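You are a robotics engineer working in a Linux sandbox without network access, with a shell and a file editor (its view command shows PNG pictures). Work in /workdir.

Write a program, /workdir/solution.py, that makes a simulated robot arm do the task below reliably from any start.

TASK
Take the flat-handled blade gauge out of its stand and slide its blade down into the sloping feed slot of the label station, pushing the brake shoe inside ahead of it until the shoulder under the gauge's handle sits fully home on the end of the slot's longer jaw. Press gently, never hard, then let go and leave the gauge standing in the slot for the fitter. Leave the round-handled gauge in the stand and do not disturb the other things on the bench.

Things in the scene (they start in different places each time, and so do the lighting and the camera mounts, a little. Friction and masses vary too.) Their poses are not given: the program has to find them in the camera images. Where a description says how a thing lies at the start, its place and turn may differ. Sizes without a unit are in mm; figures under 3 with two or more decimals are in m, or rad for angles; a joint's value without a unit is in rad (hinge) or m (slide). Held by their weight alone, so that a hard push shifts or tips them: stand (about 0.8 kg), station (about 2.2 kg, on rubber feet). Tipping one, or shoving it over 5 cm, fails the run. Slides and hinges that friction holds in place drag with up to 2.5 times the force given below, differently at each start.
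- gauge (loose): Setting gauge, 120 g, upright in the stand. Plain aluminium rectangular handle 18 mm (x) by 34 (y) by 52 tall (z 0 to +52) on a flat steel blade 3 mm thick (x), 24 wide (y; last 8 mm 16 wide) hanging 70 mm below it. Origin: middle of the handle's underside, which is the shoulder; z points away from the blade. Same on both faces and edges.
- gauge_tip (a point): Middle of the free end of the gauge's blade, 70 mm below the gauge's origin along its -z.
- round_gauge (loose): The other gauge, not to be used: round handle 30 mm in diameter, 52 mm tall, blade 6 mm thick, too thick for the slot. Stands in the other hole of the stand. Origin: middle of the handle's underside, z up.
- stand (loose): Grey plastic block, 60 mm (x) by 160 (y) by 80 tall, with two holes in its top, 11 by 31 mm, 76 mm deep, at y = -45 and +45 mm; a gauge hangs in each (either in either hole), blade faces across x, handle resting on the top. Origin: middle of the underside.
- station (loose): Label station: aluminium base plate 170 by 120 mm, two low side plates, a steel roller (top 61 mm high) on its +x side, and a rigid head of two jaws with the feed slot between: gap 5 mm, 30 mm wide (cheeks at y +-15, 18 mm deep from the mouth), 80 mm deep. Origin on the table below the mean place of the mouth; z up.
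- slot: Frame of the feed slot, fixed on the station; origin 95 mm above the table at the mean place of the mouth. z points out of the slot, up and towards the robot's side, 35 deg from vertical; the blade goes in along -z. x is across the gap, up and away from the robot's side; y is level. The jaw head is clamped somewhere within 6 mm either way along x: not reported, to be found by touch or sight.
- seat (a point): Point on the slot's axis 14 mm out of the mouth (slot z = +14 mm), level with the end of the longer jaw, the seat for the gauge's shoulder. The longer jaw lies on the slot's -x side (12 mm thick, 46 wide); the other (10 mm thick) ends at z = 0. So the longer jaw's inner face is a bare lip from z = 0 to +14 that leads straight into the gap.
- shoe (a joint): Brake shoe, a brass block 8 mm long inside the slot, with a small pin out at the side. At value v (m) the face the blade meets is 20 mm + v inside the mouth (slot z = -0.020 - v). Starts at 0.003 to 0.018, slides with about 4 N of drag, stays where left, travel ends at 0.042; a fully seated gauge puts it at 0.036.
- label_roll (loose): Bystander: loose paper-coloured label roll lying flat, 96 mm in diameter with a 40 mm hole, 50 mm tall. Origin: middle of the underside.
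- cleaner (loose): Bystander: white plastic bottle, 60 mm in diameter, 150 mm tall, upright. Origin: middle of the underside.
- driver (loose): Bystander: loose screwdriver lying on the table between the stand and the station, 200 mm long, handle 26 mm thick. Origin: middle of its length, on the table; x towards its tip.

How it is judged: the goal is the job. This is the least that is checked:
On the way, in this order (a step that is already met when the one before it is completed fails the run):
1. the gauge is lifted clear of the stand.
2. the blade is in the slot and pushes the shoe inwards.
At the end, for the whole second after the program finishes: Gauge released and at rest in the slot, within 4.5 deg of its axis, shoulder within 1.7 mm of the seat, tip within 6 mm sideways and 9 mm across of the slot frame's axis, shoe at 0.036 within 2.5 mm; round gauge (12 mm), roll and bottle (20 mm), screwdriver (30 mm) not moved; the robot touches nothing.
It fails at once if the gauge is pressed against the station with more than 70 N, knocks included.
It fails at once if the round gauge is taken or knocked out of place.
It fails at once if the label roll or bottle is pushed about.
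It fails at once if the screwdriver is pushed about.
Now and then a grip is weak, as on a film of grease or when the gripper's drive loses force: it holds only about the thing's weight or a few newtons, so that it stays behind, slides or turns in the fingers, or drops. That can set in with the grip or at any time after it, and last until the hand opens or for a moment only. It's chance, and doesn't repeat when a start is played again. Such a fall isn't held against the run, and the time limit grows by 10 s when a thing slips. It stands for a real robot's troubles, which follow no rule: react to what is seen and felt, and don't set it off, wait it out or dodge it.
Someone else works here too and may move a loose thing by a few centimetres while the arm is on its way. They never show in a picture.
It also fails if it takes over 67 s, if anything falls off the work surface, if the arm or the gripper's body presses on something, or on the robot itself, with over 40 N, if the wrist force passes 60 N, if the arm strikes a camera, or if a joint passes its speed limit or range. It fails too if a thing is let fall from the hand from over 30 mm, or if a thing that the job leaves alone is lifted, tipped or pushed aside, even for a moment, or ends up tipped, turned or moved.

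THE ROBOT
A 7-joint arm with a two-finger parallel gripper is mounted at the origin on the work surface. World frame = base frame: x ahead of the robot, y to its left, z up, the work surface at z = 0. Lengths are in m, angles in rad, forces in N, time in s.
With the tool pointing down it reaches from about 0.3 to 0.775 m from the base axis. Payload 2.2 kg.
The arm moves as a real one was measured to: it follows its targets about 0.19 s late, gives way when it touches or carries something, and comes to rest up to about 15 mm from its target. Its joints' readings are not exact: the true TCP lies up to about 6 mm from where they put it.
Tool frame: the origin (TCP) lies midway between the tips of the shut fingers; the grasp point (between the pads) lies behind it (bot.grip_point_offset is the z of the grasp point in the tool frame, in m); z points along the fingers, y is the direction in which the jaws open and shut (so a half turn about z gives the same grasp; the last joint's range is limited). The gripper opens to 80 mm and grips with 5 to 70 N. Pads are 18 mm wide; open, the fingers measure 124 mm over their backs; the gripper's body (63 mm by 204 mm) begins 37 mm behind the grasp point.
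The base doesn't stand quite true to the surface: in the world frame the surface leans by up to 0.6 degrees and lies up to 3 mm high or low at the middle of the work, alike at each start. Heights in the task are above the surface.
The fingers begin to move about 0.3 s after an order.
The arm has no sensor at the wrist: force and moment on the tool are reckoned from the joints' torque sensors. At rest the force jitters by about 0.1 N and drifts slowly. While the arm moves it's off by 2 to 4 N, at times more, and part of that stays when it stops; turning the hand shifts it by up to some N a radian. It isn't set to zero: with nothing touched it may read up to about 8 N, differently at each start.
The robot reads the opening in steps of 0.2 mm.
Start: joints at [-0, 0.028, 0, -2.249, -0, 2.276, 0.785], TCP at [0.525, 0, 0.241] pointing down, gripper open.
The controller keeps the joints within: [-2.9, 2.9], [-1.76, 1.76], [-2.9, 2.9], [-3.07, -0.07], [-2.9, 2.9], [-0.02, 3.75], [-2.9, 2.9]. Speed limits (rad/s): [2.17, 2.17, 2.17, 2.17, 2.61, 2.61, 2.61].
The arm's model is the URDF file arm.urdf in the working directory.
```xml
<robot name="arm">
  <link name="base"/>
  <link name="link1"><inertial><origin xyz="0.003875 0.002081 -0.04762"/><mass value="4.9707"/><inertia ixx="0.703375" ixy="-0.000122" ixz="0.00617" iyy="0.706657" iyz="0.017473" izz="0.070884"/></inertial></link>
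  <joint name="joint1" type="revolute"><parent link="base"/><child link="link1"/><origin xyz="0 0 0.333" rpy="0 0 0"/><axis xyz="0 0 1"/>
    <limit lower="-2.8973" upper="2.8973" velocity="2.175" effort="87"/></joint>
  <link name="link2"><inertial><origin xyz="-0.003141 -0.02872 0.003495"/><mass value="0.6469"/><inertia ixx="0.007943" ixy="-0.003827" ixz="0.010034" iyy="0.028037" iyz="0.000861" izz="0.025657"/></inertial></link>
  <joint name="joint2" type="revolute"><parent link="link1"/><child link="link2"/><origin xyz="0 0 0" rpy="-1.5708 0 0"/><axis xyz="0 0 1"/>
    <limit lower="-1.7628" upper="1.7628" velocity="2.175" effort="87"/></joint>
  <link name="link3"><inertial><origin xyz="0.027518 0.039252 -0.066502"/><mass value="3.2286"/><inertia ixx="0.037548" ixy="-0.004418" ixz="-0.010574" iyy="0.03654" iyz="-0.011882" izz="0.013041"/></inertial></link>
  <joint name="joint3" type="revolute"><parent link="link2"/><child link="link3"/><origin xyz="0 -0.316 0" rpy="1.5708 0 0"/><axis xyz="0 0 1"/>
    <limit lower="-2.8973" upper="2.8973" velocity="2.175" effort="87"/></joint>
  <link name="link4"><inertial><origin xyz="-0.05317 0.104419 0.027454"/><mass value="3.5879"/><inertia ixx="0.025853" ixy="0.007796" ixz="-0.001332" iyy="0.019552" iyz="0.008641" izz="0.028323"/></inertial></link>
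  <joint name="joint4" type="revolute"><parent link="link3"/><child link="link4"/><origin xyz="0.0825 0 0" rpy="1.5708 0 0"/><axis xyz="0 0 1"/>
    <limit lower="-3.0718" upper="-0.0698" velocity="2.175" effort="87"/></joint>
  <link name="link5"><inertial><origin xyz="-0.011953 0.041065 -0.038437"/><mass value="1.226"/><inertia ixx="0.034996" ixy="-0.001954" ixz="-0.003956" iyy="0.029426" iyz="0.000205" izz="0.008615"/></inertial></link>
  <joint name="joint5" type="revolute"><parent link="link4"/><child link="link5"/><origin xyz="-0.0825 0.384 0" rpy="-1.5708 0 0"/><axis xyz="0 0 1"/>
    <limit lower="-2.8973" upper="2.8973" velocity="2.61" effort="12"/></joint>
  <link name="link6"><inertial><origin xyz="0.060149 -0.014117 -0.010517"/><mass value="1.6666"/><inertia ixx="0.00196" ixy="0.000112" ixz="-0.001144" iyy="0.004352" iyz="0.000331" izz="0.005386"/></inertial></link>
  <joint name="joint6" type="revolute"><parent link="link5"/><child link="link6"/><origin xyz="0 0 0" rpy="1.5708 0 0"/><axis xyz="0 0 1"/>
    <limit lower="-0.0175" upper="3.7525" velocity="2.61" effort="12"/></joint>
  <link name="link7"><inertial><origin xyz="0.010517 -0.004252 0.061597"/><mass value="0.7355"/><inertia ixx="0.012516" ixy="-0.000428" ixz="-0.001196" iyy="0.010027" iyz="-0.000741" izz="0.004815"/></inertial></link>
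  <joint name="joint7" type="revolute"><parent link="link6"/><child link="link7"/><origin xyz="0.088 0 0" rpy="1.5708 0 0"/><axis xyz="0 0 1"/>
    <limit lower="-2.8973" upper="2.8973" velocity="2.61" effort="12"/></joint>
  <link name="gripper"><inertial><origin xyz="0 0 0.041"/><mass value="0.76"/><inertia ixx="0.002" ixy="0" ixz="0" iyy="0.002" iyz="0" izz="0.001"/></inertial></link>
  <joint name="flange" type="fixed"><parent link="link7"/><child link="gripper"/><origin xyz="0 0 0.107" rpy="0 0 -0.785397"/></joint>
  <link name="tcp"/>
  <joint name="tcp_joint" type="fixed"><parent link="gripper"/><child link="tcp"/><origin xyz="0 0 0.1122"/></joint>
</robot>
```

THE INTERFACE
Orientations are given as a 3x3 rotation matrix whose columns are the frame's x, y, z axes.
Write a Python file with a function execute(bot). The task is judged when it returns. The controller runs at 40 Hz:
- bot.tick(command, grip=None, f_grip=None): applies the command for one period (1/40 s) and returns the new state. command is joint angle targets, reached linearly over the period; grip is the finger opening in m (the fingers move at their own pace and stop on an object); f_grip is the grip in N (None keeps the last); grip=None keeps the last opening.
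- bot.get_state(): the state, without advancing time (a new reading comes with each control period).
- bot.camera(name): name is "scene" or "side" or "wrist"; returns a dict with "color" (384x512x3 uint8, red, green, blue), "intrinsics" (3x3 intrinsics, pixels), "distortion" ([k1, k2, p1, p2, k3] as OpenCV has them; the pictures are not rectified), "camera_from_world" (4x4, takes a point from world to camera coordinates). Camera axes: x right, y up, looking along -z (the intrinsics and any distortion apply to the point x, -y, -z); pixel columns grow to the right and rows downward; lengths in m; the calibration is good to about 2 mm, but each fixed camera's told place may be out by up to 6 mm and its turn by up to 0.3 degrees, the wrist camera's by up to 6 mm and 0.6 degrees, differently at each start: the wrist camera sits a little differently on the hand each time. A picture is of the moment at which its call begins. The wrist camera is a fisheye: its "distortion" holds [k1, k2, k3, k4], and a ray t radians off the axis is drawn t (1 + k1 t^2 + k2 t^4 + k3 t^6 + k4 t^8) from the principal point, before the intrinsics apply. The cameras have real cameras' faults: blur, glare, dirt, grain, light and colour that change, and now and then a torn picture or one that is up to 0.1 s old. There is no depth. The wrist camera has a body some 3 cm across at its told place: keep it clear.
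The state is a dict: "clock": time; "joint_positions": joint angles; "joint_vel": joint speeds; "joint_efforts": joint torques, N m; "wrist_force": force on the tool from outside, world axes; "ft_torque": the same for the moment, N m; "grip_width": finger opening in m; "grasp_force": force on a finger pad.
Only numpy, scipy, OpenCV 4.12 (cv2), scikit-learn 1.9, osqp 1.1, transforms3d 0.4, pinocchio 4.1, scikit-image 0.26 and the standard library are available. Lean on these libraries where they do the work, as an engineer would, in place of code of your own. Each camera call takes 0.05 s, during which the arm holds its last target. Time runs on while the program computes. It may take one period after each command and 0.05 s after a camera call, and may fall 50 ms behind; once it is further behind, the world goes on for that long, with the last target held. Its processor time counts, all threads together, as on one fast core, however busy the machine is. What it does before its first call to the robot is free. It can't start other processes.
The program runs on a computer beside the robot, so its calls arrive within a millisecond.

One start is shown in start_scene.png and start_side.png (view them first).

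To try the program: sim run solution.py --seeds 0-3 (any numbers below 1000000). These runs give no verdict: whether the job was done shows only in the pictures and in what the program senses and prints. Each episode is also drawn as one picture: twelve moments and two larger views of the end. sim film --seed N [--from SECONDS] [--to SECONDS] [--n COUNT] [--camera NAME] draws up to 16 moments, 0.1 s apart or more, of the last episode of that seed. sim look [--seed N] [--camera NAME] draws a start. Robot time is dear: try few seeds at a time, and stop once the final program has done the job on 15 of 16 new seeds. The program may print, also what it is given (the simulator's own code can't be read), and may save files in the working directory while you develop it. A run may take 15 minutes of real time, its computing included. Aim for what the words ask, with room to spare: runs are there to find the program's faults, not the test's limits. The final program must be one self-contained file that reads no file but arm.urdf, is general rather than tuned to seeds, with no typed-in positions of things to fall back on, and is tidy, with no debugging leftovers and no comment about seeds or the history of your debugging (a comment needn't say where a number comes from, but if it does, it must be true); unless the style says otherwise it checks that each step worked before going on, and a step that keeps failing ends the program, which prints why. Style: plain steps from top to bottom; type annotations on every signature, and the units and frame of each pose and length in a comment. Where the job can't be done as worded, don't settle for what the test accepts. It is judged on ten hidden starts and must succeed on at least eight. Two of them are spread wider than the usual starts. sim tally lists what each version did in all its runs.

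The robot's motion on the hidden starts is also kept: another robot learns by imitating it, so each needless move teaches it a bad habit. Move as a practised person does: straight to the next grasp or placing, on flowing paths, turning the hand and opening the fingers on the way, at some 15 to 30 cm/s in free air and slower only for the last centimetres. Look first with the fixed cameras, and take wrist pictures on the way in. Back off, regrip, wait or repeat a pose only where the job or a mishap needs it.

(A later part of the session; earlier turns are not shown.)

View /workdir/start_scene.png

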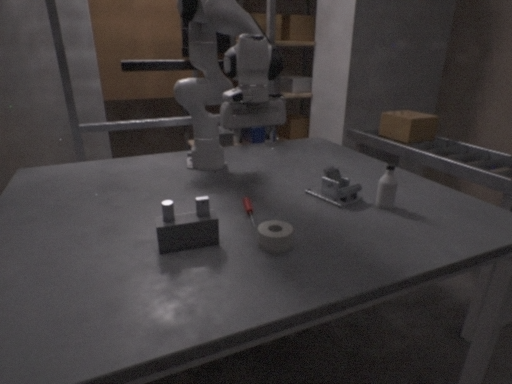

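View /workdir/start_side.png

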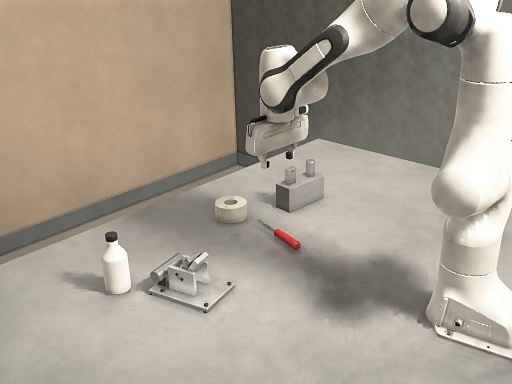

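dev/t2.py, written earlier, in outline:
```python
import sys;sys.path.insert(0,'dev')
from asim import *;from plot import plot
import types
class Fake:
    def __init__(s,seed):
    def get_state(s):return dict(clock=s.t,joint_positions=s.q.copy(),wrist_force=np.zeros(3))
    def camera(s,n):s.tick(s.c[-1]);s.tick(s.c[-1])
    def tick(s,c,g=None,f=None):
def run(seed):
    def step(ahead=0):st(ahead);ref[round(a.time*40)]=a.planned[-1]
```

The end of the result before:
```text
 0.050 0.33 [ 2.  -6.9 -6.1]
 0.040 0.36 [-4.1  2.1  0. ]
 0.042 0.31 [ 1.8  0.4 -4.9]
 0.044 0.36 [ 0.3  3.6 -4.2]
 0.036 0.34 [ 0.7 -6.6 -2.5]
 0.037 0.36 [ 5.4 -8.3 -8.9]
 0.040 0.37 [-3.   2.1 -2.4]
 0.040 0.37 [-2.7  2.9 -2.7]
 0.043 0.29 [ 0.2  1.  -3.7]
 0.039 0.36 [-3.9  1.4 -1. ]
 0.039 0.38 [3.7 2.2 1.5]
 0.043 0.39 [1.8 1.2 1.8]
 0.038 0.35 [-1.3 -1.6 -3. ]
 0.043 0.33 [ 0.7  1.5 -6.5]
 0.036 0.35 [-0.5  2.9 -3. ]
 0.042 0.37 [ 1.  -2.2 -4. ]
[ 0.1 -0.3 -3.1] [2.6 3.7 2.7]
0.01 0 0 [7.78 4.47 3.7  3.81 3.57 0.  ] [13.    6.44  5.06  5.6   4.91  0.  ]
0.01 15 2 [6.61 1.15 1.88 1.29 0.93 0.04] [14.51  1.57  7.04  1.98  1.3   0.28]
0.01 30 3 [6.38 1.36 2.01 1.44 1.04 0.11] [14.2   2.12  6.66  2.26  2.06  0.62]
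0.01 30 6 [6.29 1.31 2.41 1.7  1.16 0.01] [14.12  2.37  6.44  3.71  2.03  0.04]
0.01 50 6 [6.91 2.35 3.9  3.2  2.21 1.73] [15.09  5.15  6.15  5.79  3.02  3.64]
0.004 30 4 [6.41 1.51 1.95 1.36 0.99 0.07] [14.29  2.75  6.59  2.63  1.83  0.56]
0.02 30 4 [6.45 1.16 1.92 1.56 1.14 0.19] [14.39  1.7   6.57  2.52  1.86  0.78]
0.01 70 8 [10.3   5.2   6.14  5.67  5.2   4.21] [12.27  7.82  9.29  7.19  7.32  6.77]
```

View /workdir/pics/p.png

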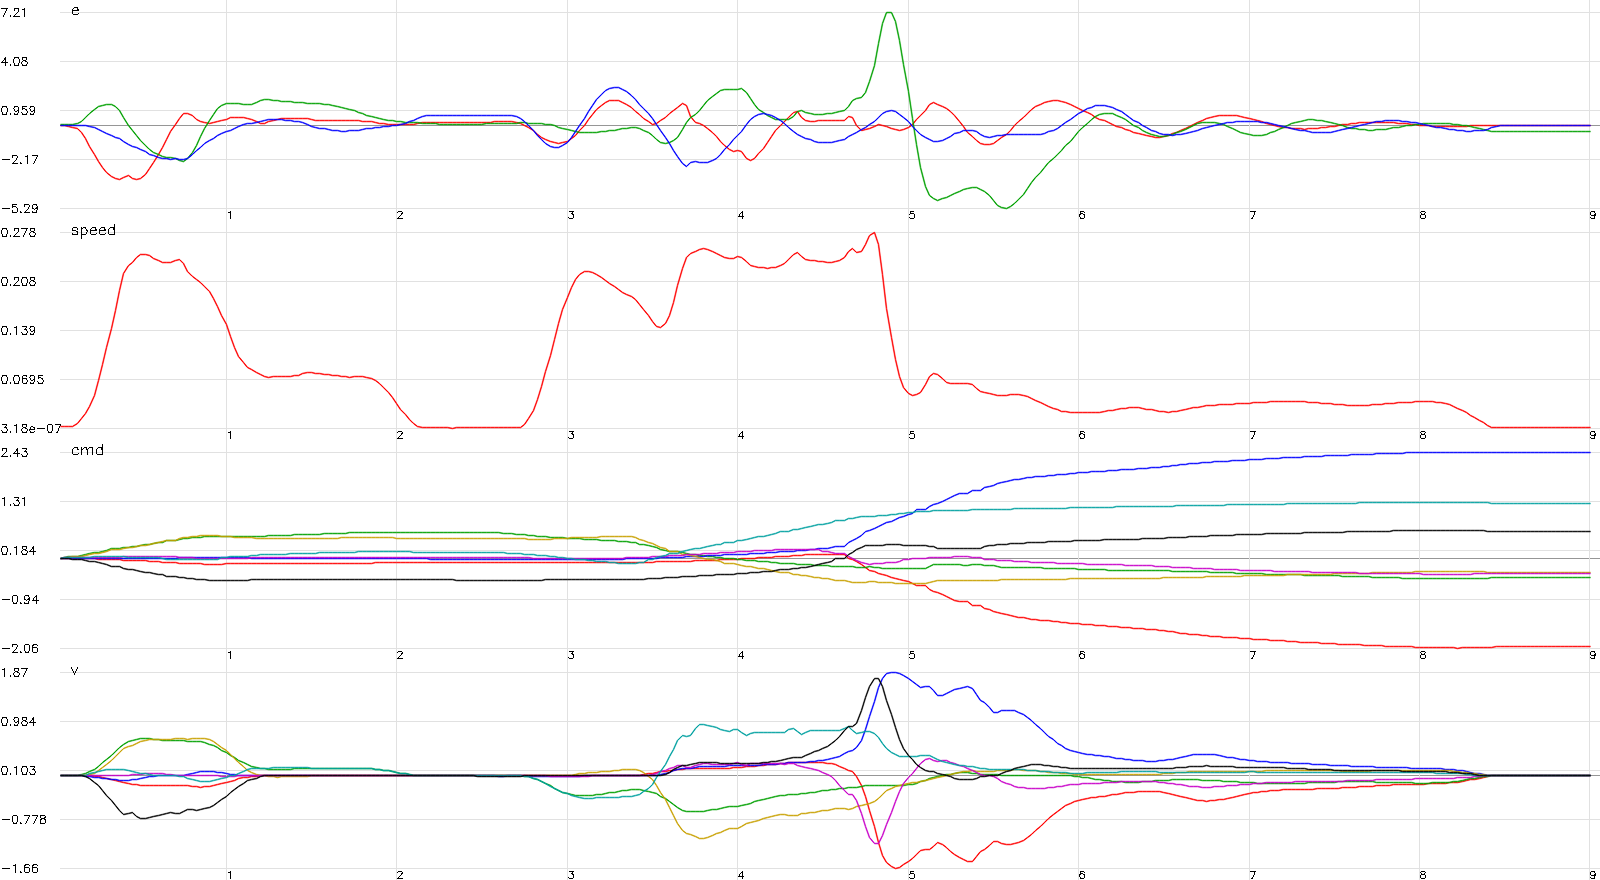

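```bash
cd /workdir; sed -i 's/room \/ 0.3,/room \/ ROOM,/; s/^GV,GI,GP=.*/GV,GI,GP,ROOM=0.012,18,3,0.05/' dev/p2_arm.py; cat > dev/t3.py <<'E'
from t2 import *
class Ideal:
    def __init__(s):s.t=0;s.a=None
    def get_state(s):return dict(clock=s.t,joint_positions=s.a.planned[0] if s.a else Q0,wrist_force=np.zeros(3))
    def tick(s,*a):s.t+=.025;s.log.append(s.a.planned[-1]);return s.get_state()
def run(x,y,yaw,off,gx=.56,gyaw=0):
    b=Ideal();b.log=[];a=b.a=S.Arm(b)
    def mv(T,v):
        while not a.advance(T,v):pass
        return len(b.log)
    H=S.pose(z=.025,pitch=off*S.DEG)@S.pose(z=-.0088)@S.DOWN
    G=S.pose(gx,-np.sign(y)*.2,.08,gyaw)@H;L=S.pose(x,y,0,yaw*S.DEG)@S.SLOT
    mv(S.pose(z=.07)@G,.25);mv(G,.08);n0=mv(S.pose(z=.14)@G,.2)
    tip=lambda z:L@S.pose(0,0,z+.07)@H
    n1=mv(tip(.055),.27);mv(tip(-.056),.04);a.wait(.6);q=np.array(b.log);v=np.abs(np.gradient(q,.025,axis=0))
    return np.abs(a.tool-tip(-.056)).max()*1e3,v[n0:n1+20].max(),v[n1+20:].max(),q[-1]
if __name__=='__main__':
 for off in (0,15):
  print('off',off)
  for x,y in ((.42,.1),(.45,.14),(.45,.35),(.55,.14),(.55,.35),(.68,.14),(.68,.35)):
    for yaw in (-30,0,30):
        e,v1,v2,q=run(x,y,yaw,off);print(x,y,yaw,f'{e:.1f} {v1:.2f} {v2:.2f}',q)
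E
python3 dev/t3.py
```

```text
off 0
0.42 0.1 -30 0.0 1.56 0.40 [-1.2  -0.57  1.64 -2.86 -0.47  3.24  2.33]
0.42 0.1 0 0.0 1.60 1.60 [ 1.14  0.21 -0.73 -2.96  0.22  3.69  1.02]
0.42 0.1 30 0.0 1.60 1.60 [ 0.22  0.03  0.08 -2.64  2.37  2.96 -1.77]
0.45 0.14 -30 0.0 1.60 0.48 [-1.36 -0.47  1.75 -2.67 -0.9   3.08  2.71]
0.45 0.14 0 0.0 1.60 0.94 [-1.74 -0.34  2.19 -2.85  0.07  3.59  1.26]
0.45 0.14 30 0.0 1.60 0.69 [ 2.22 -0.52 -1.89 -2.82  0.54  3.68 -0.17]
0.45 0.35 -30 0.0 1.60 1.60 [ 1.27  0.39 -0.48 -2.22 -0.82  2.55  2.84]
0.45 0.35 0 0.0 1.44 0.57 [-1.42 -0.54  2.1  -2.43 -0.71  3.16  2.35]
0.45 0.35 30 0.0 1.60 1.29 [-1.89 -0.41  2.51 -2.54 -0.32  3.51  1.34]
0.55 0.14 -30 0.0 1.60 1.24 [ 0.55  0.3  -0.26 -2.32 -1.32  2.76  2.84]
0.55 0.14 0 0.0 1.60 1.60 [-1.88 -0.72  1.96 -2.4  -1.08  3.63  2.36]
0.55 0.14 30 0.0 1.60 0.27 [ 0.34  0.31  0.01 -2.27  1.99  3.03 -1.35]
0.55 0.35 -30 0.0 1.54 0.08 [ 0.47  0.53  0.24 -1.94 -1.11  2.36  2.83]
0.55 0.35 0 0.0 1.60 0.13 [ 0.31  0.47  0.27 -2.07 -1.46  2.73  2.63]
0.55 0.35 30 0.0 1.60 0.15 [ 0.77  0.5  -0.32 -2.23 -0.69  3.38  1.51]
0.68 0.14 -30 0.0 1.60 0.11 [ 0.43  0.56 -0.21 -1.93 -1.    2.76  2.48]
0.68 0.14 0 0.0 1.60 0.13 [ 0.46  0.58 -0.36 -2.07 -0.71  3.24  1.74]
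0.68 0.14 30 0.0 1.39 0.13 [-0.11  0.58  0.41 -2.03  0.87  3.16 -0.44]
0.68 0.35 -30 0.0 1.32 0.09 [ 0.63  0.78 -0.07 -1.52 -0.8   2.42  2.48]
0.68 0.35 0 0.0 1.18 0.11 [ 0.6   0.71 -0.15 -1.73 -0.84  2.89  2.07]
0.68 0.35 30 0.0 0.52 0.12 [ 0.4   0.7   0.07 -1.85 -0.04  3.16  0.74]
off 15
0.42 0.1 -30 0.0 1.36 0.60 [-0.62  0.01  0.83 -2.73 -1.03  2.87  2.5 ]
0.42 0.1 0 0.0 1.60 1.44 [-1.34 -0.11  1.68 -2.89  0.17  3.23  0.98]
0.42 0.1 30 0.0 1.60 0.38 [ 0.28  0.02  0.12 -2.76  1.21  3.1  -0.54]
0.45 0.14 -30 0.0 1.49 0.31 [-0.23  0.11  0.53 -2.6  -1.    2.77  2.54]
0.45 0.14 0 0.0 1.13 1.10 [-0.55  0.14  0.71 -2.64 -1.21  3.    2.11]
0.45 0.14 30 0.0 1.20 0.45 [ 0.5   0.1  -0.06 -2.68  1.02  3.1  -0.3 ]
0.45 0.35 -30 0.0 1.29 0.09 [ 0.37  0.36  0.38 -2.2  -0.82  2.49  2.7 ]
0.45 0.35 0 0.0 1.26 0.20 [ 0.24  0.32  0.42 -2.31 -0.97  2.74  2.28]
0.45 0.35 30 0.0 0.90 0.32 [ 0.35  0.29  0.23 -2.41 -0.69  3.02  1.49]
0.55 0.14 -30 0.0 1.60 0.11 [ 0.15  0.29  0.12 -2.32 -0.81  2.75  2.3 ]
0.55 0.14 0 0.0 1.10 0.19 [ 0.09  0.28  0.09 -2.41 -0.68  3.    1.63]
0.55 0.14 30 0.0 1.03 0.14 [ 0.14  0.27  0.14 -2.43  0.47  3.03  0.08]
0.55 0.35 -30 0.0 1.19 0.08 [ 0.51  0.51  0.14 -1.94 -0.66  2.48  2.46]
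0.55 0.35 0 0.0 1.09 0.11 [ 0.42  0.46  0.16 -2.07 -0.7   2.75  1.96]
0.55 0.35 30 0.0 0.75 0.13 [ 0.39  0.45  0.15 -2.16 -0.31  2.94  1.07]
0.68 0.14 -30 0.0 1.44 0.10 [ 0.33  0.56 -0.09 -1.89 -0.44  2.67  1.94]
0.68 0.14 0 0.0 0.87 0.12 [ 0.21  0.53 -0.   -1.99 -0.24  2.86  1.21]
0.68 0.14 30 0.0 0.81 0.12 [ 0.06  0.54  0.14 -1.98  0.17  2.84  0.27]
0.68 0.35 -30 0.0 0.96 0.09 [ 0.57  0.79 -0.03 -1.46 -0.42  2.38  2.15]
0.68 0.35 0 0.0 0.73 0.11 [ 0.47  0.72  0.03 -1.63 -0.39  2.63  1.59]
0.68 0.35 30 0.0 0.50 0.12 [ 0.35  0.71  0.14 -1.69 -0.15  2.74  0.82]
```

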